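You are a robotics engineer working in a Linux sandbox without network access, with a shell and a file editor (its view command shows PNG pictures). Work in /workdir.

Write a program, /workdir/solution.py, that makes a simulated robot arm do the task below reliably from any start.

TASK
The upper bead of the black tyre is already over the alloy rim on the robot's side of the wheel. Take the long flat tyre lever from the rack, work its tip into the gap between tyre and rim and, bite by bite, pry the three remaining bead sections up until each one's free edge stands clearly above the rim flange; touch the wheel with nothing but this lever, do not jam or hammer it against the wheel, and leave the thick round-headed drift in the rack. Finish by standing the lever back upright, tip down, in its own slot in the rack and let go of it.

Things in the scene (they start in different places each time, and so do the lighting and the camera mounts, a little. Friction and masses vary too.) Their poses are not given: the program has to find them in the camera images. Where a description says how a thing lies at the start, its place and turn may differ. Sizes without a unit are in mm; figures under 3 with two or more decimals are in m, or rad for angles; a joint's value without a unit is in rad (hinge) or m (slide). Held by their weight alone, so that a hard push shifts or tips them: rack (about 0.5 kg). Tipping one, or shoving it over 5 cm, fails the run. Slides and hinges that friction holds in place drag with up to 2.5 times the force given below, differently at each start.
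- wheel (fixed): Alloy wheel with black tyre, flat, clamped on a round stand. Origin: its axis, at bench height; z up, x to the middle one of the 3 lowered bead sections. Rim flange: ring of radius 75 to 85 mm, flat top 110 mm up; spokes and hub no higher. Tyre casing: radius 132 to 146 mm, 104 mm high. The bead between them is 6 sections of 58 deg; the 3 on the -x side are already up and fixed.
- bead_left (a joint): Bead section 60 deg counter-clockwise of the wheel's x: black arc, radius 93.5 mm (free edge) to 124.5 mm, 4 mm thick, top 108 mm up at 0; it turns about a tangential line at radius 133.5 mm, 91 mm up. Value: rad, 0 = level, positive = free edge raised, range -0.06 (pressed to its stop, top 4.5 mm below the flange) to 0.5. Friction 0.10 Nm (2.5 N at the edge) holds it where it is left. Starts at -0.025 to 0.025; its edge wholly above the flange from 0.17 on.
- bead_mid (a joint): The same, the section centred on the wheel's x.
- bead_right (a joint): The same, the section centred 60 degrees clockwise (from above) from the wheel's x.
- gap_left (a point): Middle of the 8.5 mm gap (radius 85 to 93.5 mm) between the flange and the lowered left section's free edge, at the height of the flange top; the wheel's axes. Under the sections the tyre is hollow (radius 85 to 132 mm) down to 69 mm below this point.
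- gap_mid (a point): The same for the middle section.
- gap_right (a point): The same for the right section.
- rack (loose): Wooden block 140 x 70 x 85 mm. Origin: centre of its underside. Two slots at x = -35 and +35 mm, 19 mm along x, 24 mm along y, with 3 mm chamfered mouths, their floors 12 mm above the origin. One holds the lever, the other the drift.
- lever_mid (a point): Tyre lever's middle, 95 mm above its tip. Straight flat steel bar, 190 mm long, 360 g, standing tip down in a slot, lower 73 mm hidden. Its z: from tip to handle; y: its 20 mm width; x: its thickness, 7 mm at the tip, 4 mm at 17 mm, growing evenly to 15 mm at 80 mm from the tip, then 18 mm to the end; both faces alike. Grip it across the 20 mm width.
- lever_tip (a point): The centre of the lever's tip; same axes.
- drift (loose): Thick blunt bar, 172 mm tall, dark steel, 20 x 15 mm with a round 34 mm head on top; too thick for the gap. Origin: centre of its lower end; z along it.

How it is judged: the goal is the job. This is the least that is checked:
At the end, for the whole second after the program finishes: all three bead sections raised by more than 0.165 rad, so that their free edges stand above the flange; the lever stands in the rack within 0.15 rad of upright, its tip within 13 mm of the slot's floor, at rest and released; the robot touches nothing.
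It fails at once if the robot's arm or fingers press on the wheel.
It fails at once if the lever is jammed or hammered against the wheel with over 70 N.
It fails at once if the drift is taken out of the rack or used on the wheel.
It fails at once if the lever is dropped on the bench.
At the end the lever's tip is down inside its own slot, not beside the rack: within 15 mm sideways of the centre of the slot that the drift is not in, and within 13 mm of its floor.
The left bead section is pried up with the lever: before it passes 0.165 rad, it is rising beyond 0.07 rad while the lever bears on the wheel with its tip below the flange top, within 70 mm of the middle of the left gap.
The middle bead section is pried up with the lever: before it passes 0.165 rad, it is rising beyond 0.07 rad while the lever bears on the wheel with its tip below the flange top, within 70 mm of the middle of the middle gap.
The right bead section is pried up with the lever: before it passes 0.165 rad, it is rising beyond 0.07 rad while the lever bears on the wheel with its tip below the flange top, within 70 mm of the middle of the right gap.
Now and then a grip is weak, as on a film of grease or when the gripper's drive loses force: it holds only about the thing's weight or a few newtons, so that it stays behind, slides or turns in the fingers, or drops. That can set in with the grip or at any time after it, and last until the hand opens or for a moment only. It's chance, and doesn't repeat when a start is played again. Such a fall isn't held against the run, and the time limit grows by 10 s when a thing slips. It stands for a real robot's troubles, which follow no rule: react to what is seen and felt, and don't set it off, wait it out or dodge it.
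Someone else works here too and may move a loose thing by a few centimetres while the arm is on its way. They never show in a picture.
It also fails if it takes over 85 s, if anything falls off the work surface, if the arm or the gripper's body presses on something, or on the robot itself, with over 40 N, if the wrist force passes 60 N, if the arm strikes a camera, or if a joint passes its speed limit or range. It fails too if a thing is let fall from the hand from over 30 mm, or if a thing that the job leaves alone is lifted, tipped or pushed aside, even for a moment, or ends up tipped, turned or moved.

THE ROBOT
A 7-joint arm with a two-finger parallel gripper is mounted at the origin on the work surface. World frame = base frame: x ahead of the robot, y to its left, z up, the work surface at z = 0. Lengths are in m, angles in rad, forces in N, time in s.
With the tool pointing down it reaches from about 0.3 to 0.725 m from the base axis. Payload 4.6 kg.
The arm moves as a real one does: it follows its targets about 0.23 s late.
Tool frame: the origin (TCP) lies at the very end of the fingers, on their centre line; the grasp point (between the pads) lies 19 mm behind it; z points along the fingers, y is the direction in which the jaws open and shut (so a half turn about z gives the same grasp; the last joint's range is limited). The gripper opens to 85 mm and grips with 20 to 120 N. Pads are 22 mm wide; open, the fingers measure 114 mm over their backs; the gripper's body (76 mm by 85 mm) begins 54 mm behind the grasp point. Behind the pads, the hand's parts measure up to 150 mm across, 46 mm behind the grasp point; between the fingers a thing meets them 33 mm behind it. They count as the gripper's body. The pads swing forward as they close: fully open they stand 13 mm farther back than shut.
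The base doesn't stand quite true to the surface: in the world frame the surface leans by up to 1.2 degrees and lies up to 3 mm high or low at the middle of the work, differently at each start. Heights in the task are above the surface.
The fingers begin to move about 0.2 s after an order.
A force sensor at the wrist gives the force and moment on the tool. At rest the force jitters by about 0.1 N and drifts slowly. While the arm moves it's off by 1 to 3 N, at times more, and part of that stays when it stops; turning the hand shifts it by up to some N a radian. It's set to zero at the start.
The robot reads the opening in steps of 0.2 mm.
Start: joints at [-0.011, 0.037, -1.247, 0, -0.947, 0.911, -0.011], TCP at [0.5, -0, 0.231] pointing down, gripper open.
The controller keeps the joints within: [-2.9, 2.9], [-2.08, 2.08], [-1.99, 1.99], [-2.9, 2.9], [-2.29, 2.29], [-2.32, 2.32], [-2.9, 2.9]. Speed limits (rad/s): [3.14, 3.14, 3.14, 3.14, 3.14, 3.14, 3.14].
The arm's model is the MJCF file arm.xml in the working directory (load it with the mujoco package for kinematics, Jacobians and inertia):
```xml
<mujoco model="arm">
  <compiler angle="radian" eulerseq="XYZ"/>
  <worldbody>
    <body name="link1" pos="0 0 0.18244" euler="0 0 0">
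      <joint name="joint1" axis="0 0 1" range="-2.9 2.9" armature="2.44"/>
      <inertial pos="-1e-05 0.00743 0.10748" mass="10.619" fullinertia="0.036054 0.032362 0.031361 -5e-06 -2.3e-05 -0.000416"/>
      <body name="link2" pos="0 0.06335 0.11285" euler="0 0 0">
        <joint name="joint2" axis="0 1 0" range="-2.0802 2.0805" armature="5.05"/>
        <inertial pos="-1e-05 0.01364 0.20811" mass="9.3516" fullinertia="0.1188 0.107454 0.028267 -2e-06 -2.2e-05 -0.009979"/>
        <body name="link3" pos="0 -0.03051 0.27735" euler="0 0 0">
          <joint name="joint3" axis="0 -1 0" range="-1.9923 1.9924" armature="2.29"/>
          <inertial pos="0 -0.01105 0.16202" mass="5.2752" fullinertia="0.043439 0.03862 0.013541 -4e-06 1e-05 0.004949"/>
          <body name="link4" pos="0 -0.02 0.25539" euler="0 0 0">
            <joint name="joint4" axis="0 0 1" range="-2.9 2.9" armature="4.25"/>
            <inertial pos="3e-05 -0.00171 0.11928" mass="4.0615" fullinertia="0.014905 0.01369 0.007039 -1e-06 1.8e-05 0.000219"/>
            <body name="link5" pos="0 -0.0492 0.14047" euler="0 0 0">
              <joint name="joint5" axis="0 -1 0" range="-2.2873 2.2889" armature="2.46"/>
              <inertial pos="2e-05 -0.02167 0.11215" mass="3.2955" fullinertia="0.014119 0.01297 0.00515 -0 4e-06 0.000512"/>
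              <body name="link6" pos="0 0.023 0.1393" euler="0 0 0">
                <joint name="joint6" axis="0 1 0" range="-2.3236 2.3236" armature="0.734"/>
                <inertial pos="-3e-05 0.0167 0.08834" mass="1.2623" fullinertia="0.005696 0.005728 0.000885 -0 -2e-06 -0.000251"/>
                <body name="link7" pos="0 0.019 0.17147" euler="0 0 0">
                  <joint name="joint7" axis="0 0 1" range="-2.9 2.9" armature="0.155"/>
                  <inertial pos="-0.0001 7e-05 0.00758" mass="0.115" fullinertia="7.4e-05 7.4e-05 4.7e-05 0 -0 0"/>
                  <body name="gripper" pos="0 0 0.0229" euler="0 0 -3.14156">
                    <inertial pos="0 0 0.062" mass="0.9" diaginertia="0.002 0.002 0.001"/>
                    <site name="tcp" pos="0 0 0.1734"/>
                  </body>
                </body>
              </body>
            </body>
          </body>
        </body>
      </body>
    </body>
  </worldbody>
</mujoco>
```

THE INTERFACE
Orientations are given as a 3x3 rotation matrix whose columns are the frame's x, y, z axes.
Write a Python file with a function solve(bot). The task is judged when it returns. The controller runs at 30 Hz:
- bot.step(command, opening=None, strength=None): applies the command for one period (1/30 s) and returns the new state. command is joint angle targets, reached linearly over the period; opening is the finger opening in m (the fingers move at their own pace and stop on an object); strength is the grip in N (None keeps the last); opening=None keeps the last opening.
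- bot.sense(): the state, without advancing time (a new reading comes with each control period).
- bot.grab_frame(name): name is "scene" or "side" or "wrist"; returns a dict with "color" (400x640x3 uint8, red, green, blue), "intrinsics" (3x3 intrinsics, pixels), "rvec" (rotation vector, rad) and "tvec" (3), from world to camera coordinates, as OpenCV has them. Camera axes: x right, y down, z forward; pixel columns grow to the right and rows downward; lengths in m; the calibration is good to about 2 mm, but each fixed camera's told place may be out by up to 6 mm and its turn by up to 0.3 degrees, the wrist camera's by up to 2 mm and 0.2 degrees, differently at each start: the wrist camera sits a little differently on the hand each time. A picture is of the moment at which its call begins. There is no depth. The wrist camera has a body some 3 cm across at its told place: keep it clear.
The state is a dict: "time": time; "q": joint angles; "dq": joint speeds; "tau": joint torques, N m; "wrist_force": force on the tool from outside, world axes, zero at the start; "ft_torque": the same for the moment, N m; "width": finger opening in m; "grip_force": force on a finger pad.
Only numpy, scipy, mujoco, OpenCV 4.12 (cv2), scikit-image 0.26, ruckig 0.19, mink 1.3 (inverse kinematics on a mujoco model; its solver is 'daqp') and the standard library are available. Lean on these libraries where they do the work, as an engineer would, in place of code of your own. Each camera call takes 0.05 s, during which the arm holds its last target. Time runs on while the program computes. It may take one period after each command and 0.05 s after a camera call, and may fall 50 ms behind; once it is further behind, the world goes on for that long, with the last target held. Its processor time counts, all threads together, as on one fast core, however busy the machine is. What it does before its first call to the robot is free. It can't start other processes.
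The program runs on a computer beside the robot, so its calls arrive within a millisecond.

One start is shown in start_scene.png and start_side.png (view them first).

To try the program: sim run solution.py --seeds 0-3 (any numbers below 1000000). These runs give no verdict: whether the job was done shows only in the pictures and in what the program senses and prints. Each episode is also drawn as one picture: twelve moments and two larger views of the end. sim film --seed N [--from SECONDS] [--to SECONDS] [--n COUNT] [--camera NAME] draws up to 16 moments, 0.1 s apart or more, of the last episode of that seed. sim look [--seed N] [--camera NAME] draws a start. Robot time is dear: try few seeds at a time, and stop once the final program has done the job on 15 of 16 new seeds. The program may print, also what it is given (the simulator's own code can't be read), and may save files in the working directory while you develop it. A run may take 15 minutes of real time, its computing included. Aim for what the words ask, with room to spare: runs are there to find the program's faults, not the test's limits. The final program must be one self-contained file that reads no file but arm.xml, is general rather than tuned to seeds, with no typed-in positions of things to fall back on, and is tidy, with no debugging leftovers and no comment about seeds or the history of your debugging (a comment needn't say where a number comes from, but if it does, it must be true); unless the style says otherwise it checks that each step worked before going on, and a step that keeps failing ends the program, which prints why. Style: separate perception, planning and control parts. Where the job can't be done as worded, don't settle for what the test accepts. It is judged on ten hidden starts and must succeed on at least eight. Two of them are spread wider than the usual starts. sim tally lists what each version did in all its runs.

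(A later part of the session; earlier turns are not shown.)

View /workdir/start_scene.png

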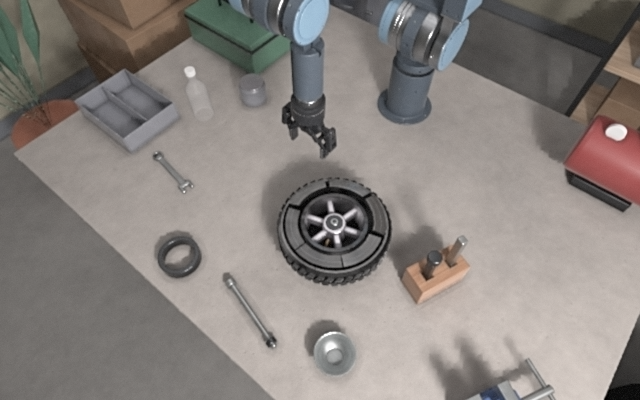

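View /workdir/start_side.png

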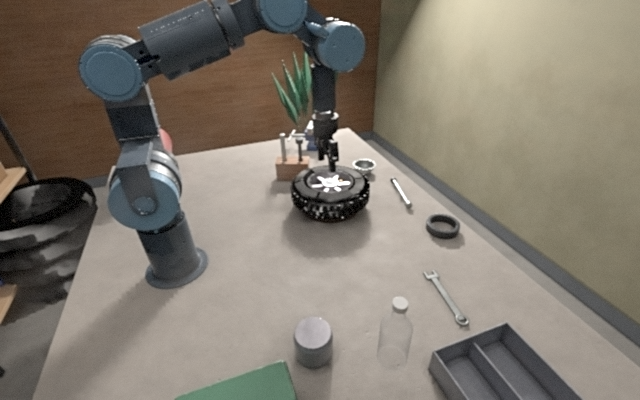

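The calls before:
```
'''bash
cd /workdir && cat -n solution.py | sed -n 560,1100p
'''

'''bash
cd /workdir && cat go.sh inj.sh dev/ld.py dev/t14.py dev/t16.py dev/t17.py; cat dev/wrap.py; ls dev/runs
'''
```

```text
   560	    def over(self, limit):
   561	        """A guard that stops a move when the load passes the limit."""
   562	        return lambda: np.linalg.norm(self.load()) > limit
   563	
   564	    # Motion
   565	
   566	    def step(self, pose, **fingers):
   567	        position, rotation = self.target = pose
   568	        rotation = rotation @ self.turn.T
   569	        self.pose_task.set_target(mink.SE3.from_rotation_and_translation(
   570	            mink.SO3.from_matrix(rotation), position - rotation @ self.offset))
   571	        self.configuration.update(self.q)
   572	        for _ in range(2):
   573	            velocity = mink.solve_ik(self.configuration, [self.pose_task, self.posture_task], DT,
   574	                                     "daqp", damping=2e-5, limits=self.limits)
   575	            self.configuration.integrate_inplace(velocity, DT)
   576	        q = self.configuration.q
   577	        velocity = (q - self.q) / DT
   578	        self.q, self.joint_speed = q, np.abs(velocity).max()
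   579	        self._send(q + self.LEAD * velocity, **fingers)
   580	
   581	    def _send(self, command, **fingers):
   582	        self.state = self.bot.step(command, **fingers)
   583	        self.recent = self.recent[-3:] + [self.state]
   584	
   585	    def halt(self):
   586	        """Stop where the arm is now, pulling back the motion still on its way."""
   587	        here = np.array(self.state["q"])
   588	        lag = here - self.q
   589	        recoil = lag * min(2.0, 0.01 / max(np.abs(lag).max(), 1e-9))
   590	        self.q, self.target = here, self.pose()
   591	        self._send(here + recoil)
   592	
   593	    def follow(self, path, speed, acceleration, guard=None, side_load=None):
   594	        """Run a path from 0 to 1; returns False if the guard stopped it.
   595	
   596	        With a side_load the lever gives way sideways so as to keep that force on
   597	        its face; self.given is how far it has done so.
   598	        """
   599	        profile = time_profile(speed, acceleration)
   600	        clock, pace, self.given = 0.0, 1.0, np.zeros(3)
   601	        while clock < profile.duration:
   602	            pace = np.clip(pace * self.JOINT_SPEED / max(self.joint_speed, 1e-3), 0.25, min(1.0, pace + 0.1))
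   603	            clock = min(clock + pace * DT, profile.duration)
   604	            position, rotation = path(profile.at_time(clock)[0][0])
   605	            if side_load is not None:
   606	                excess = rotation.T @ self.load() - [side_load, 0.0, 0.0]
   607	                excess = np.clip(excess - np.clip(excess, -0.5, 0.5), -5.0, 5.0)
   608	                self.given += rotation @ (self.GIVE * excess) * DT
   609	            self.step((position + self.given, rotation))
   610	            self._check_grip()
   611	            if guard and guard():
   612	                self.halt()
   613	                return False
   614	        return True
   615	
   616	    def _check_grip(self):
   617	        if self.grip and self.state["width"] < 0.012:
   618	            self.halt()
   619	            raise LeverLost("the lever has left the fingers")
   620	        if self.needs_firm_grip and not self.presses_firmly():
   621	            self.needs_firm_grip = False
   622	            self.halt()
   623	            raise GripForceLow("the fingers have lost force")
   624	
   625	    def move(self, pose, speed=0.4, acceleration=1.0, **options):
   626	        path, length = straight_path(self.target, pose)
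   627	        return self.follow(path, speed / length, acceleration / length, **options)
   628	
   629	    def shift(self, vector, speed, acceleration=0.5, **options):
   630	        return self.move((self.target[0] + vector, self.target[1]), speed, acceleration, **options)
   631	
   632	    def travel(self, pose, speed=0.4, limit=9.0):
   633	        """A move through free air, which must not touch anything."""
   634	        if not self.move(pose, speed, guard=self.over(limit)):
   635	            raise Setback("touched something on the way")
   636	
   637	    def settle(self, tolerance=0.0005):
   638	        for _ in range(20):
   639	            self.step(self.target)
   640	            if np.linalg.norm(self.pose()[0] - self.target[0]) < tolerance:
   641	                return
   642	        if np.linalg.norm(self.pose()[0] - self.target[0]) > 0.02:
   643	            raise Setback("the arm cannot reach its target")
   644	
   645	    def work_fingers(self, opening, done):
   646	        """Order an opening and wait for done(state); returns whether that came."""
   647	        for _ in range(45):
   648	            self.step(self.target, opening=opening, strength=GRIP_FORCE)
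   649	            if done(self.state):
   650	                return True
   651	        return False
   652	
   653	    def look(self, camera="wrist"):
   654	        return Picture(self.bot.grab_frame(camera))
   655	
   656	
   657	# --------------------------------------------------------------------------
   658	# The job
   659	# --------------------------------------------------------------------------
   660	
   661	def retry(step, tries):
   662	    for remaining in reversed(range(tries)):
   663	        try:
   664	            return step()
   665	        except Setback as why:
   666	            if not remaining or isinstance(why, LeverLost):
   667	                raise
   668	            print(f"{why}; trying again")
   669	
   670	
   671	class Job:
   672	    VIEW_HEIGHT = 0.33          # wrist camera above what it measures
   673	    HOVER = 0.010               # lever tip above the flange, inside the rim
   674	    CLEAR = 0.035               # lever tip above the flange, to cross raised beads
   675	    BEARING = 2.5               # net force that keeps the lever on the flange
   676	
   677	    def __init__(self, bot):
   678	        self.arm = Arm(bot)
   679	        self.pending = dict(SECTIONS)
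   680	        self.bitten = set()
   681	        self.views = []         # of the lever in the hand, since it was last loaded
   682	        self.bite = None        # while the tip is in the gap
   683	        self.extra_lift = 0.0
   684	        self.setbacks_in_grip, self.grip_doubted = 0, False
   685	        self.mount = self.wheel = self.heading = None
   686	        self.rack_near = self.rack = self.slot_x = None
   687	        self.slot_floor = self.first_reach = None       # as seen when the lever was taken
   688	
   689	    def run(self):
   690	        self.survey()
   691	        for _ in range(5):
   692	            if self.arm.grip is None:
   693	                retry(self.take_lever, 4)
   694	            grip_is_sound = self.work_on_wheel()
   695	            if not self.pending:
   696	                break
   697	            if not grip_is_sound:
   698	                self.return_lever()
   699	        if self.arm.grip:
   700	            self.return_lever()
   701	        retry(self.locate_lever, 2)
   702	        print("the lever stands in its slot")
   703	        if self.pending:
   704	            raise Setback(f"could not raise these sections: {', '.join(self.pending)}")
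   705	
   706	    def work_on_wheel(self):
   707	        """Pry what is left, or back off; returns whether the grip is fit to go on with."""
   708	        try:
   709	            self.pry_pending()
   710	            self.arm.travel(self.on_flange(self.tip_heading(), self.CLEAR), 0.3)
   711	            self.view_with_lever()
   712	            self.confirm_grip()
   713	            return True
   714	        except LeverLost:
   715	            raise
   716	        except Setback as why:
   717	            print(f"{why}; backing off")
   718	            self.setbacks_in_grip += 1
   719	            before = self.arm.grip
   720	            self.back_off()
   721	            if isinstance(why, GripGivesWay) or self.setbacks_in_grip > 2 or not self.arm.presses_firmly():
   722	                return False
   723	            self.measure_beside_rack()
   724	            if isinstance(why, GripForceLow):   # that explains a slip, now measured
   725	                return self.arm.grip.usable
   726	            return np.linalg.norm(self.arm.grip.tip - before.tip) < 0.004
   727	
   728	    def return_lever(self):
   729	        try:
   730	            retry(self.stow_lever, 4)
   731	        except LeverLost as why:
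   732	            print(f"{why}; looking whether it is in its slot")
   733	            self.let_go()
   734	
   735	    # Looking
   736	
   737	    def view_from_above(self, point, heading):
   738	        self.arm.travel(camera_above(point + self.VIEW_HEIGHT * UP, heading, self.mount))
   739	        self.arm.settle()
   740	        return self.arm.look()
   741	
   742	    def view_with_lever(self):
   743	        """Come to rest and take a wrist picture, kept as a view of the lever too."""
   744	        self.arm.settle(0.001)
   745	        picture = self.arm.look()
   746	        self.views = self.views[-2:] + [HandView(picture, *self.arm.tool_pose())]
   747	        return picture
   748	
   749	    def update_grip(self):
   750	        """Measure the lever in the hand; returns how far its tip is from where it was."""
   751	        before = self.arm.grip
   752	        self.arm.hold(measure_grip(self.views, before))
   753	        return np.linalg.norm(self.arm.grip.tip - before.tip)
   754	
   755	    def confirm_grip(self):
   756	        """Raise one doubt per grip; the measuring that follows it is the better judge."""
   757	        if not self.grip_doubted and not lever_unmoved(self.views[-1], self.arm.grip):
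   758	            self.grip_doubted = True
   759	            raise Setback("the lever seems to have moved in the fingers")
   760	
   761	    def survey(self):
   762	        picture, (position, rotation) = self.arm.look(), self.arm.tool_pose()
   763	        self.mount = rotation.T @ (picture.eye - position), rotation.T @ picture.rotation[2]
   764	        wheel, self.rack_near = survey_bench(self.arm.look("scene"))
   765	        picture = self.view_from_above(wheel, 0.0)
   766	        self.wheel = find_flange(picture, wheel)
   767	        self.heading = wheel_heading(picture, self.wheel)
   768	
   769	    def flange_in(self, picture):
   770	        """The flange as this picture places it, unless the hand hides too much of it."""
   771	        centre, share = fit_flange(picture, self.wheel)
   772	        return centre if share > 0.35 and np.linalg.norm(centre - self.wheel) < 0.008 else self.wheel
   773	
   774	    def locate_rack(self, picture):
   775	        """The first view, from straight above, also gives the rack's height."""
   776	        rack = find_rack(picture, self.rack_near, free_height=self.rack is None)
   777	        if self.rack:           # keep the same end as +x
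   778	            rack.heading -= np.pi * round((rack.heading - self.rack.heading) / np.pi)
   779	        self.rack, self.rack_near = rack, rack.top
   780	
   781	    def confirm_rack(self, picture):
   782	        rack, share = fit_rack(picture, self.rack)
   783	        if share < 0.25 or rack.offset_from(self.rack) > 0.004:
   784	            raise Setback("the rack has moved")
   785	
   786	    def locate_lever(self):
   787	        """Find the rack and the top end of the lever standing in it."""
   788	        if self.slot_x is None:
   789	            picture = self.view_from_above(self.rack_near - [0.02, 0.0, 0.0], 0.0)
   790	            self.locate_rack(picture)
   791	            self.slot_x = lever_slot(picture, self.rack)
   792	        for _ in range(3):
   793	            slot = self.rack.at(self.slot_x)
   794	            picture = self.view_from_above(slot, self.rack.heading)
   795	            self.locate_rack(picture)
   796	            if np.linalg.norm(self.rack.at(self.slot_x) - slot) < 0.012:
   797	                break
   798	        top, score = find_lever_top(picture, self.rack, self.slot_x)
   799	        if score < 0.5:
   800	            if self.slot_floor is None:     # never held yet, so it may be the other slot
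   801	                self.slot_x = None
   802	            raise Setback("the lever is not to be seen in its slot")
   803	        return top
   804	
   805	    # Taking the lever
   806	
   807	    def take_lever(self):
   808	        arm, top = self.arm, self.locate_lever()
   809	        grasp, grip, axis = grasp_plan(self.rack, self.slot_x, top)
   810	        above = grasp[0] - 0.058 * grasp[1][:, 2], grasp[1]
   811	        arm.step(arm.target, opening=APPROACH_OPENING)
   812	        try:
   813	            for pose, speed in ((above, 0.4), (grasp, 0.12)):
   814	                arm.tare()
   815	                arm.travel(pose, speed)
   816	                self.confirm_rack(self.view_with_lever())
   817	            grip.reach += np.clip(measure_reach(self.views[-1:], grip) - grip.reach, 0.0, 0.008)
   818	            arm.tare()
   819	            arm.work_fingers(0.0, lambda s: s["grip_force"] > 0.9 * GRIP_FORCE or s["width"] < 0.01)
   820	            if not 0.016 < arm.state["width"] < 0.022 or not arm.presses_firmly():
   821	                raise Setback("the fingers have no firm hold on the lever")
   822	        except Setback:
   823	            self.let_go()
   824	            raise
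   825	        self.lift_lever(grip, axis)
   826	
   827	    def lift_lever(self, grip, axis):
   828	        """Draw the lever out of its slot; set it back down if it is not firmly held."""
   829	        arm = self.arm
   830	        arm.hold(grip)
   831	        arm.needs_firm_grip = True
   832	        self.views, self.setbacks_in_grip, self.grip_doubted = [], 0, False
   833	        self.slot_floor, self.first_reach = arm.target[0][2], grip.reach
   834	        try:
   835	            arm.shift((SLOT_DEPTH + 0.022) * axis, 0.15, side_load=0.0)
   836	            self.view_with_lever()
   837	            if measure_reach(self.views, grip) > grip.reach + 0.004:
   838	                raise Setback("the lever slid in the fingers")
   839	        except Setback as why:
   840	            self.set_back_down(axis)
   841	            raise Setback(str(why)) from None
   842	
   843	    def set_back_down(self, axis):
   844	        """Undo a lift the way it came, or failing that by the ordinary way in."""
   845	        arm = self.arm
   846	        arm.needs_firm_grip = False
   847	        try:
   848	            self.view_with_lever()
   849	            arm.hold(Grip(max(measure_reach(self.views[-1:], arm.grip), arm.grip.reach), arm.grip.pitch))
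   850	            self.lower_into_slot(axis)
   851	        except LeverLost:
   852	            pass                # it has stayed behind in the slot
   853	        except Setback:
   854	            self.rise_from_slot()
   855	            return self.return_lever()
   856	        self.let_go()
   857	
   858	    def let_go(self):
   859	        """Open the hand and raise it clear of the lever's top end."""
   860	        arm = self.arm
   861	        arm.hold(None)
   862	        arm.needs_firm_grip = False
   863	        if not arm.work_fingers(APPROACH_OPENING, lambda s: s["width"] > APPROACH_OPENING - 0.005):
   864	            raise Setback("the fingers do not open")
   865	        rise = self.rack.top[2] + LEVER_ABOVE_RACK + 0.02 - arm.target[0][2]
   866	        arm.shift(max(rise, 0.0) * UP, 0.25, 1.0)
   867	        arm.settle(0.001)
   868	        arm.tare()
   869	
   870	    # Prying
   871	
   872	    def on_flange(self, heading, height):
   873	        return self.wheel + (FLANGE_RADIUS - 0.004) * radial(heading) + height * UP, pointing_down(heading)
   874	
   875	    def pry_pending(self):
   876	        arm = self.arm
   877	        arm.needs_firm_grip = True
   878	        arm.travel(beside_rack(self.rack, self.slot_x, self.wheel))
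   879	        self.view_with_lever()
   880	        arm.tare()
   881	        arm.travel(self.on_flange(self.heading + next(iter(self.pending.values())), self.CLEAR))
   882	        self.view_with_lever()
   883	        self.confirm_grip()
   884	        if self.update_grip() > 0.012:
   885	            raise GripGivesWay("the lever has slipped on the way")
   886	        for name, bearing in list(self.pending.items()):
   887	            angle = self.raise_section(name, self.heading + bearing)
   888	            if angle < RAISED_ENOUGH:
   889	                self.extra_lift = min(self.extra_lift + 0.0015, 0.003)
   890	                raise Setback(f"the {name} section stands at only {angle:.2f} rad")
   891	            print(f"{name} section raised to {angle:.2f} rad")
   892	            del self.pending[name]
   893	
   894	    def raise_section(self, name, heading):
   895	        """Take one bite; returns the angle at which the section is then seen to stand."""
   896	        self.arm.travel(self.on_flange(heading, self.HOVER), 0.3)
   897	        picture = self.view_with_lever()
   898	        self.confirm_grip()
   899	        # Seen with the hand turned as it will work, the camera's errors cancel.
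   900	        centre = self.flange_in(picture)
   901	        self.wheel[:2] = centre[:2]
   902	        untouched = name not in self.bitten
   903	        if not untouched:
   904	            angle = bead_angle(picture, centre, heading)
   905	            if angle > RAISED_ENOUGH + 0.05:    # this steep view reads a little high
   906	                return angle
   907	        self.bite = Bite(self.feel_fulcrum(heading), heading)
   908	        self.bitten.add(name)
   909	        self.pry(self.bite, untouched)
   910	        self.bite, self.views = None, []
   911	        picture = self.view_with_lever()
   912	        return bead_angle(picture, self.flange_in(picture), heading)
   913	
   914	    def feel_fulcrum(self, heading):
   915	        """Touch the flange's top and outer side; ends with the tip in the gap's mouth."""
   916	        arm, outward = self.arm, radial(heading)
   917	        arm.tare()
   918	        if arm.shift(-(self.HOVER + 0.011) * UP, 0.012, guard=lambda: arm.load()[2] > 2.5):
   919	            raise Setback("felt no flange under the tip")
   920	        top = arm.target[0][2]
   921	        if top - self.wheel[2] > 0.008:
   922	            raise Setback("the tip met the flange too early")
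   923	
   924	        for radius in (0.0915, 0.0950):
   925	            arm.shift((top + 0.0015 - arm.target[0][2]) * UP, 0.05)
   926	            arm.shift((radius - (arm.target[0] - self.wheel) @ outward) * outward, 0.06)
   927	            arm.settle(0.0004)
   928	            arm.tare()
   929	            if arm.shift(-0.0029 * UP, 0.012, guard=lambda: arm.load()[2] > 9.0):
   930	                break
   931	        else:
   932	            raise Setback("the tip finds no way down beside the flange")
   933	
   934	        def against_flange():
   935	            load = arm.load()
   936	            return load @ outward > 1.5 + 0.4 * max(load[2] - 2.0, 0.0)     # not drag on the bead
   937	
   938	        if arm.shift(-0.009 * outward, 0.006, guard=against_flange):
   939	            raise GripGivesWay("the tip does not bear against the flange")
   940	        spring = 0.0006         # the pads yield about this much to the touch
   941	        return np.append(arm.target[0][:2], top) - (TIP_HALF - spring) * outward
   942	
   943	    def pry(self, bite, untouched):
   944	        arm = self.arm
   945	        entered = (arm.shift(-0.006 * UP, 0.014, guard=arm.over(10.0))
   946	                   and arm.move(bite.inserted(), 0.035, 0.3, guard=arm.over(12.0)))
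   947	        if not entered:
   948	            raise Setback("the tip does not enter the gap")
   949	        if not self.bear_on_flange(bite.rock, 0.85, 2.0, limit=22.0):
   950	            raise Setback("the lever binds in the gap")
   951	        self.bear_on_flange(bite.feed, 1.0, 12.0, limit=16.0)       # as far as it goes easily
   952	        if not arm.move(bite.lifted(self.extra_lift), 0.02, 0.2, guard=arm.over(35.0)):
   953	            raise Setback("the bead does not give")
   954	        if untouched and arm.load() @ arm.target[1][:, 0] > -1.0:
   955	            raise GripGivesWay("the lever carries no load from the bead")
   956	        if not arm.follow(bite.exit, 1.4, 6.0, guard=arm.over(25.0)):
   957	            raise Setback("the lever is caught under the bead")
   958	
   959	    def bear_on_flange(self, path, speed, acceleration, limit):
   960	        """Follow a path while pressing on the fulcrum, and learn where that really is."""
   961	        arm = self.arm
   962	
   963	        def turning():
   964	            return np.linalg.norm(arm.given) > 0.0045
   965	
   966	        done = arm.follow(path, speed, acceleration, side_load=self.BEARING,
   967	                          guard=lambda: arm.over(limit)() or turning())
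   968	        self.bite.fulcrum = self.bite.fulcrum + arm.given
   969	        if turning():
   970	            raise GripGivesWay("the lever turns in the fingers")
   971	        return done
   972	
   973	    def tip_heading(self):
   974	        x_axis = self.arm.target[1][:, 0]
   975	        return np.arctan2(x_axis[1], x_axis[0])
   976	
   977	    def back_off(self):
   978	        """Gently get the lever upright and high enough to clear everything."""
   979	        arm = self.arm
   980	        arm.needs_firm_grip = False
   981	        if self.bite:
   982	            arm.move(self.bite.upright_from(arm.target), 0.13, 0.35, side_load=0.0, guard=arm.over(30.0))
   983	        self.bite, self.views = None, []
   984	        clear = np.append(arm.target[0][:2], self.wheel[2] + self.CLEAR + 0.012)
   985	        if not arm.move((clear, pointing_down(self.tip_heading())), 0.15, 0.35,
   986	                        side_load=0.0, guard=arm.over(20.0)):
   987	            raise Setback("the lever is caught")
   988	        self.view_with_lever()
   989	        arm.tare()
   990	        reach = max(measure_reach(self.views, arm.grip), arm.grip.reach)
   991	        arm.hold(Grip(reach, arm.grip.pitch, arm.grip.side))
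   992	        arm.shift(max(self.wheel[2] + self.CLEAR - arm.target[0][2], 0.0) * UP, 0.15, 0.35)
   993	
   994	    # Putting the lever back
   995	
   996	    def measure_beside_rack(self):
   997	        """Measure the grip over bare bench, from two spots if it has given trouble."""
   998	        arm = self.arm
   999	        position, rotation = beside_rack(self.rack, self.slot_x, self.wheel)
  1000	        nearer = position - 0.07 * radial(np.arctan2(position[1], position[0]))
  1001	        for _ in range(3):
  1002	            if self.setbacks_in_grip:
  1003	                self.views = []
  1004	                arm.travel((nearer, rotation), 0.3)
  1005	                self.view_with_lever()
  1006	            arm.travel((position, rotation))
  1007	            picture = self.view_with_lever()
  1008	            arm.tare()
  1009	            if self.update_grip() < 0.010:
  1010	                return picture
  1011	            self.setbacks_in_grip += 1
  1012	        raise Setback("the lever does not stay put in the fingers")
  1013	
  1014	    def stow_lever(self):
  1015	        arm = self.arm
  1016	        arm.needs_firm_grip = False
  1017	        self.locate_rack(self.measure_beside_rack())
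  1018	        mouth = np.append(self.rack.at(self.slot_x)[:2], self.slot_floor + SLOT_DEPTH)
  1019	        above = mouth + (0.014 + self.tip_doubt()) * UP, pointing_down(self.rack.heading)
  1020	        try:
  1021	            arm.travel(above, 0.2, limit=4.5)
  1022	            self.confirm_rack(self.view_with_lever())
  1023	            self.confirm_grip()
  1024	            arm.tare()
  1025	            self.lower_into_slot(UP)
  1026	        except LeverLost:
  1027	            raise
  1028	        except Setback:
  1029	            self.rise_from_slot()
  1030	            raise
  1031	        self.let_go()
  1032	
  1033	    def rise_from_slot(self):
  1034	        self.setbacks_in_grip += 1
  1035	        self.arm.shift((self.slot_floor + SLOT_DEPTH + 0.05 - self.arm.target[0][2]) * UP, 0.1, side_load=0.0)
  1036	
  1037	    def tip_doubt(self):
  1038	        """How far out the tip's height may be; it grows as the lever slides."""
  1039	        return min(1.3 * abs(self.arm.grip.reach - self.first_reach), 0.025)
  1040	
  1041	    def lower_into_slot(self, axis):
  1042	        """Slowly through the mouth, faster down the slot, slowly onto its floor."""
  1043	        arm, doubt = self.arm, self.tip_doubt()
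  1044	
  1045	        def lower_to(height, speed, limit):
  1046	            drop = max(arm.target[0][2] - (self.slot_floor + height), 0.0)
  1047	            return arm.shift(-drop * axis, speed, side_load=0.0, guard=lambda: arm.load()[2] > limit)
  1048	
  1049	        if lower_to(SLOT_DEPTH - 0.004 - doubt / 2, 0.02, 6.0):
  1050	            lower_to(0.006 + doubt, 0.10, 9.0)
  1051	            lower_to(-0.008 - doubt, 0.012, 6.0)
  1052	        if arm.target[0][2] > self.slot_floor + 0.010 + doubt:
  1053	            raise Setback("the lever stopped short of the slot's floor")
  1054	
  1055	
  1056	def solve(bot):
  1057	    try:
  1058	        Job(bot).run()
  1059	    except Setback as why:
  1060	        print(f"stopped: {why}")
```

```text
cd /workdir; cat solution.py dev/wrap.py > devsol.py; sim run devsol.py --seeds $1
cd /workdir; (cat solution.py dev/wrap.py; echo "FAULT=$2") > inj$1.py; sim run inj$1.py --seeds $1 | grep -v -e printed -e '^1 run'; rm inj$1.py
import sys,os,pickle,cv2,numpy as np
sys.path.insert(0,'/workdir')
from solution import *
np.set_printoptions(precision=3,suppress=True,linewidth=200)
def load(n): return pickle.load(open(f'/workdir/dev/runs/{n}.pkl','rb'))
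def mont(frs,cols=3,crop=None,sc=1):
    ims=[]
    for fr in frs:
        im=fr['color'][...,::-1].copy()
        if crop: im=im[crop[1]:crop[3],crop[0]:crop[2]]
        im=cv2.resize(im,None,fx=sc,fy=sc,interpolation=cv2.INTER_CUBIC)
        cv2.putText(im,'%.1f '%fr['time']+fr['tag'],(5,15),0,.5,(0,0,255)); ims.append(im)
    while len(ims)%cols: ims.append(ims[0]*0)
    cv2.imwrite('/workdir/m.png',np.vstack([np.hstack(ims[i:i+cols]) for i in range(0,len(ims),cols)]))
def near(n,*ts):
    F=load(n)['frames']; return [min(F,key=lambda f:abs(f['time']-t)) for t in ts]
_m=mujoco.MjModel.from_xml_path('/workdir/arm.xml'); _d=mujoco.MjData(_m)
def trace(n,t0,t1,k=3):
    for l in [l for l in load(n)['log'] if t0<=l['time']<=t1][::k]:
        _d.qpos[:]=l['q']; mujoco.mj_kinematics(_m,_d); p=_d.site_xpos[0].copy(); R=_d.site_xmat[0].reshape(3,3)
        g=Grip(*l['grip']) if l['grip'] else None; off=g.tip if g else np.zeros(3); z=R[:,2]
        F=l['wrist_force']-l['zero'][0]; M=l['ft_torque']-Arm.WEIGHT_MOMENT[g is not None]*np.cross(UP,z)-l['zero'][1]
        L=np.cross(M,z)/(.1734+off[2])+z*(z@F); p=p+R@off
        print('%.2f'%l['time'],l['tag'],(p*1e3).round(1),((p-l['cmd'])*1e3).round(1),(L@R).round(1),'w %.1f g %.0f'%(l['width']*1e3,l['grip_force']))
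def phases(n):
    L=load(n)['log']; last=None; out=[]
    for l in L:
        if l['tag']!=last: out.append('%.1f %s'%(l['time'],l['tag'])); last=l['tag']
    print(' | '.join(out))
from ld import *
import glob,solution,collections
st=collections.defaultdict(list)
for fn in sorted(glob.glob('runs/[56]*.pkl')):
    D=load(fn[5:-4]); F=D['frames']; w,r=survey_bench(Picture(F[1])); P=Picture(F[2]); W=find_flange(P,w); h=wheel_heading(P,W); rack=None; pt=''
    st['coarse wheel mm'].append(np.linalg.norm((w-W)[:2])*1e3)
    for f in F[3:]:
        t=f['tag'].split(':')[0]; P=Picture(f)
        try:
            if t=='locate_lever':
                first=rack is None; rack=find_rack(P,r if first else rack.top,first); st['share above'].append(fit_rack(P,rack)[1])
                if first: st['coarse rack mm'].append(np.linalg.norm((r-rack.top)[:2])*1e3)
            elif t=='take_lever' or (t=='stow_lever' and pt in('stow_lever','measure_beside_rack')):
                q,sh=fit_rack(P,rack); st['share '+t].append(sh); st['offset '+t].append(q.offset_from(rack)*1e3)
            elif t in('stow_lever','measure_beside_rack'):
                try: rack=find_rack(P,rack.top); st['share beside'].append(fit_rack(P,rack)[1])
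                except Setback as e: print(fn,f['time'],t,e)
            elif t=='raise_section':
                c=fit_flange(P,W); n=radial(np.radians(np.arange(0,360,2.))); e,_=P.falling_edges(P.grey,c+.085*n,n,.0025); st['flange inl'].append(np.mean(abs(np.linalg.norm(e-c,axis=1)-.085)<.0007))
        except Setback as e: print(fn,f['time'],t,e)
        pt=t
for k,v in st.items(): print(k,len(v),np.percentile(v,[0,5,50,95,100]))
from ld import *
ims=[]
for n,ts in((7844592,(3.4,4.3,47.2,48.1,54.0)),(7856316,(3,3.9,51,51.8,60.6))):
    F=load(n)['frames']; f=[f for f in F if f['tag'].startswith('locate')][0]; P=Picture(f); r0=find_rack(P,survey_bench(Picture(F[1]))[1],True); print(r0)
    for f in near(n,*ts):
        P=Picture(f); im=cv2.resize(f['color'][60:320,220:410,::-1],None,fx=2,fy=2,interpolation=cv2.INTER_CUBIC)
        try: r=find_rack(P,r0.top)
        except Setback as e: r=r0; print(e)
        print('%.1f'%f['time'],f['tag'],(r.top-r0.top)*1e3,'%.3f'%(r.heading-r0.heading),fit_rack(P,r)[1],'| from prior',(fit_rack(P,r0)[0].top-r0.top)*1e3,fit_rack(P,r0)[1],'free',fit_rack(P,r0,True)[0].top[2])
        for hx,hy,x in((.07,.035,0),(.0125,.015,.035),(.0125,.015,-.035)):
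            uv=P.project(np.array([r.at(x+a*hx,b*hy) for a,b in((1,1),(1,-1),(-1,-1),(-1,1))])); cv2.polylines(im,[((uv-[220,60]+.5)*2).astype(np.int32)],True,(0,255,0))
        ims.append(im)
cv2.imwrite('../m.png',np.vstack([np.hstack(ims[:5]),np.hstack(ims[5:])]))
trace(7856316,51.8,53.2,3)
from ld import *
import glob
f=near(7844592,47.2)[0]; P=Picture(f); v,pts=P.plan_view(np.array([.438,.355,.084]),(.16,.16),.002)
w=(v[...,0]-v[...,2])/(v.sum(2)+30); o=wood_outline(v,pts); print(o.min(0),o.max(0),len(o)); print(np.percentile(w[60:100,70:90],[10,50,90]),np.median(w))
cv2.imwrite('../m.png',cv2.resize(np.hstack([v[...,::-1],np.repeat((w*1500).clip(0,255)[...,None],3,2),np.repeat((w>.11)[...,None]*255,3,2)]).astype(np.uint8),None,fx=3,fy=3))
R=[]
for fn in sorted(glob.glob('runs/[567]*.pkl')):
    F=load(fn[5:-4])['frames']; r=survey_bench(Picture(F[1]))[1]; P=Picture([f for f in F if f['tag'].startswith('locate')][0]); k=find_rack(P,r,True); out=[]
    for Q in (P,Picture(F[1])):
        v,_=Q.plan_view(k.top,(.012,.03),.002,k.heading); w=(v[...,0]-v[...,2])/(v.sum(2)+30); vb,_=Q.plan_view(k.top,(.16,.16),.004); wb=(vb[...,0]-vb[...,2])/(vb.sum(2)+30); out+=[np.median(w),np.median(wb)]
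    R.append(out)
print(np.percentile(R,[0,10,50,100],axis=0))


import pickle, os, time as _t, builtins, sys as _s
_solve=solve
np.set_printoptions(precision=4,suppress=True,linewidth=200)
def _where():
    f=_s._getframe(2); n=[]
    while f:
        if isinstance(f.f_locals.get('self'),Job): n.append(f'{f.f_code.co_name}:{f.f_lineno}')
        f=f.f_back
    return next((x for x in n if not x.startswith('view_')),'')
FAULT=None; SL=2
class _Bot:
    def __init__(s,b): s.b=b; s.log=[]; s.frames=[]; s.st=b.sense(); s.arm=None; s.last=''; s.n=0; s.t0=None; s.over=False
    def sense(s): return s.b.sense()
    def step(s,c,**k):
        a=s.arm; tag=_where().split(':')[0]; fake=None
        if FAULT:
            kind,where,nth,delay=FAULT
            if tag!=s.last and tag==where: s.n+=1
            if s.n==nth and s.t0 is None: s.t0=s.st['time']+delay
            if s.t0 is not None and s.st['time']>=s.t0 and not s.over:
                if k.get('opening',0)>.03: s.over=True
                elif kind=='drive': fake=60.
                elif kind=='blip': fake=60. if s.st['time']<s.t0+.3 else None
                elif kind=='grease': k=dict(k,strength=20.); fake=117.
                elif kind=='slide':
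                    fake=117.; i=round((s.st['time']-s.t0)*30)
                    if i==0: k=dict(k,opening=.0207,strength=20.)
                    if i==SL: k=dict(k,opening=0.,strength=120.)
                    if i>30: s.over=True
            s.last=tag
        s.st=s.b.step(c,**k)
        if fake: s.st=dict(s.st,grip_force=fake)
        s.log.append(dict(s.st,qc=np.array(c),tag=_where(),cmd=a.target[0],zero=a.zero,grip=None if a.grip is None else (a.grip.reach,a.grip.pitch,a.grip.side))); return s.st
    def grab_frame(s,n):
        f=s.b.grab_frame(n); p,R=s.arm.tool_pose(); s.frames.append(dict(f,tag=_where(),time=s.st['time'],p=p,R=R,name=n)); return f
_i=Arm.__init__
def _init(s,b): b.arm=s; _i(s,b)
Arm.__init__=_init
def print(*a): builtins.print('%.1f'%_B.st['time'],*a)
_m=measure_grip
def measure_grip(v,g):
    r=_m(v,g); print('  grip %.1f %.3f %.1f (was %.1f %.3f) n=%d'%(r.reach*1e3,r.pitch,r.side*1e3,g.reach*1e3,g.pitch,len(v))); return r
_f=Job.feel_fulcrum
def _ff(s,h):
    r=_f(s,h); print('  fulcrum r %.1f dz %.1f'%((r-s.wheel)@radial(h)*1e3,(r[2]-s.wheel[2])*1e3)); return r
Job.feel_fulcrum=_ff
_sv=Job.survey
def _sv2(s): _sv(s); print('  wheel',s.wheel,'%.2f'%s.heading,'rack',s.rack_near[:2])
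Job.survey=_sv2
_b=Job.bear_on_flange
_G=[]
def _bb(s,*a,**k):
    r=_b(s,*a,**k); _G.append(round(float(np.linalg.norm(s.arm.given))*1e3,1)); return r
Job.bear_on_flange=_bb
_p=Job.pry
def _pry(s,bite,u):
    l=bite.lifted
    def lifted(e):
        P=s.arm.look(); a=bead_angle(P,s.flange_in(P),bite.heading); print('  on fulcrum: angle %.2f load'%a,(s.arm.load()@s.arm.target[1]).round(1)); return l(e)
    if os.path.exists('dev/fulcrum'): bite.lifted=lifted
    _p(s,bite,u)
Job.pry=_pry
def solve(bot):
    global _B
    _B=_Bot(bot)
    try: _solve(_B)
    finally:
        n='dev/runs/%d.pkl'%(int(_t.time()*1000)%10**7); pickle.dump(dict(log=_B.log,frames=_B.frames),open(n,'wb')); print(n,'given',_G)
2501533.pkl
2504807.pkl
2505152.pkl
5317838.pkl
5319214.pkl
5324788.pkl
5335948.pkl
5375055.pkl
5397474.pkl
5530828.pkl
5532025.pkl
5534576.pkl
5548855.pkl
5669148.pkl
5670089.pkl
5671521.pkl
5675946.pkl
5737375.pkl
5743435.pkl
5748222.pkl
5748594.pkl
5900323.pkl
6001072.pkl
6136010.pkl
6404776.pkl
6527325.pkl
6605181.pkl
6708216.pkl
6865017.pkl
6939766.pkl
7253437.pkl
7372709.pkl
7844592.pkl
7856316.pkl
```

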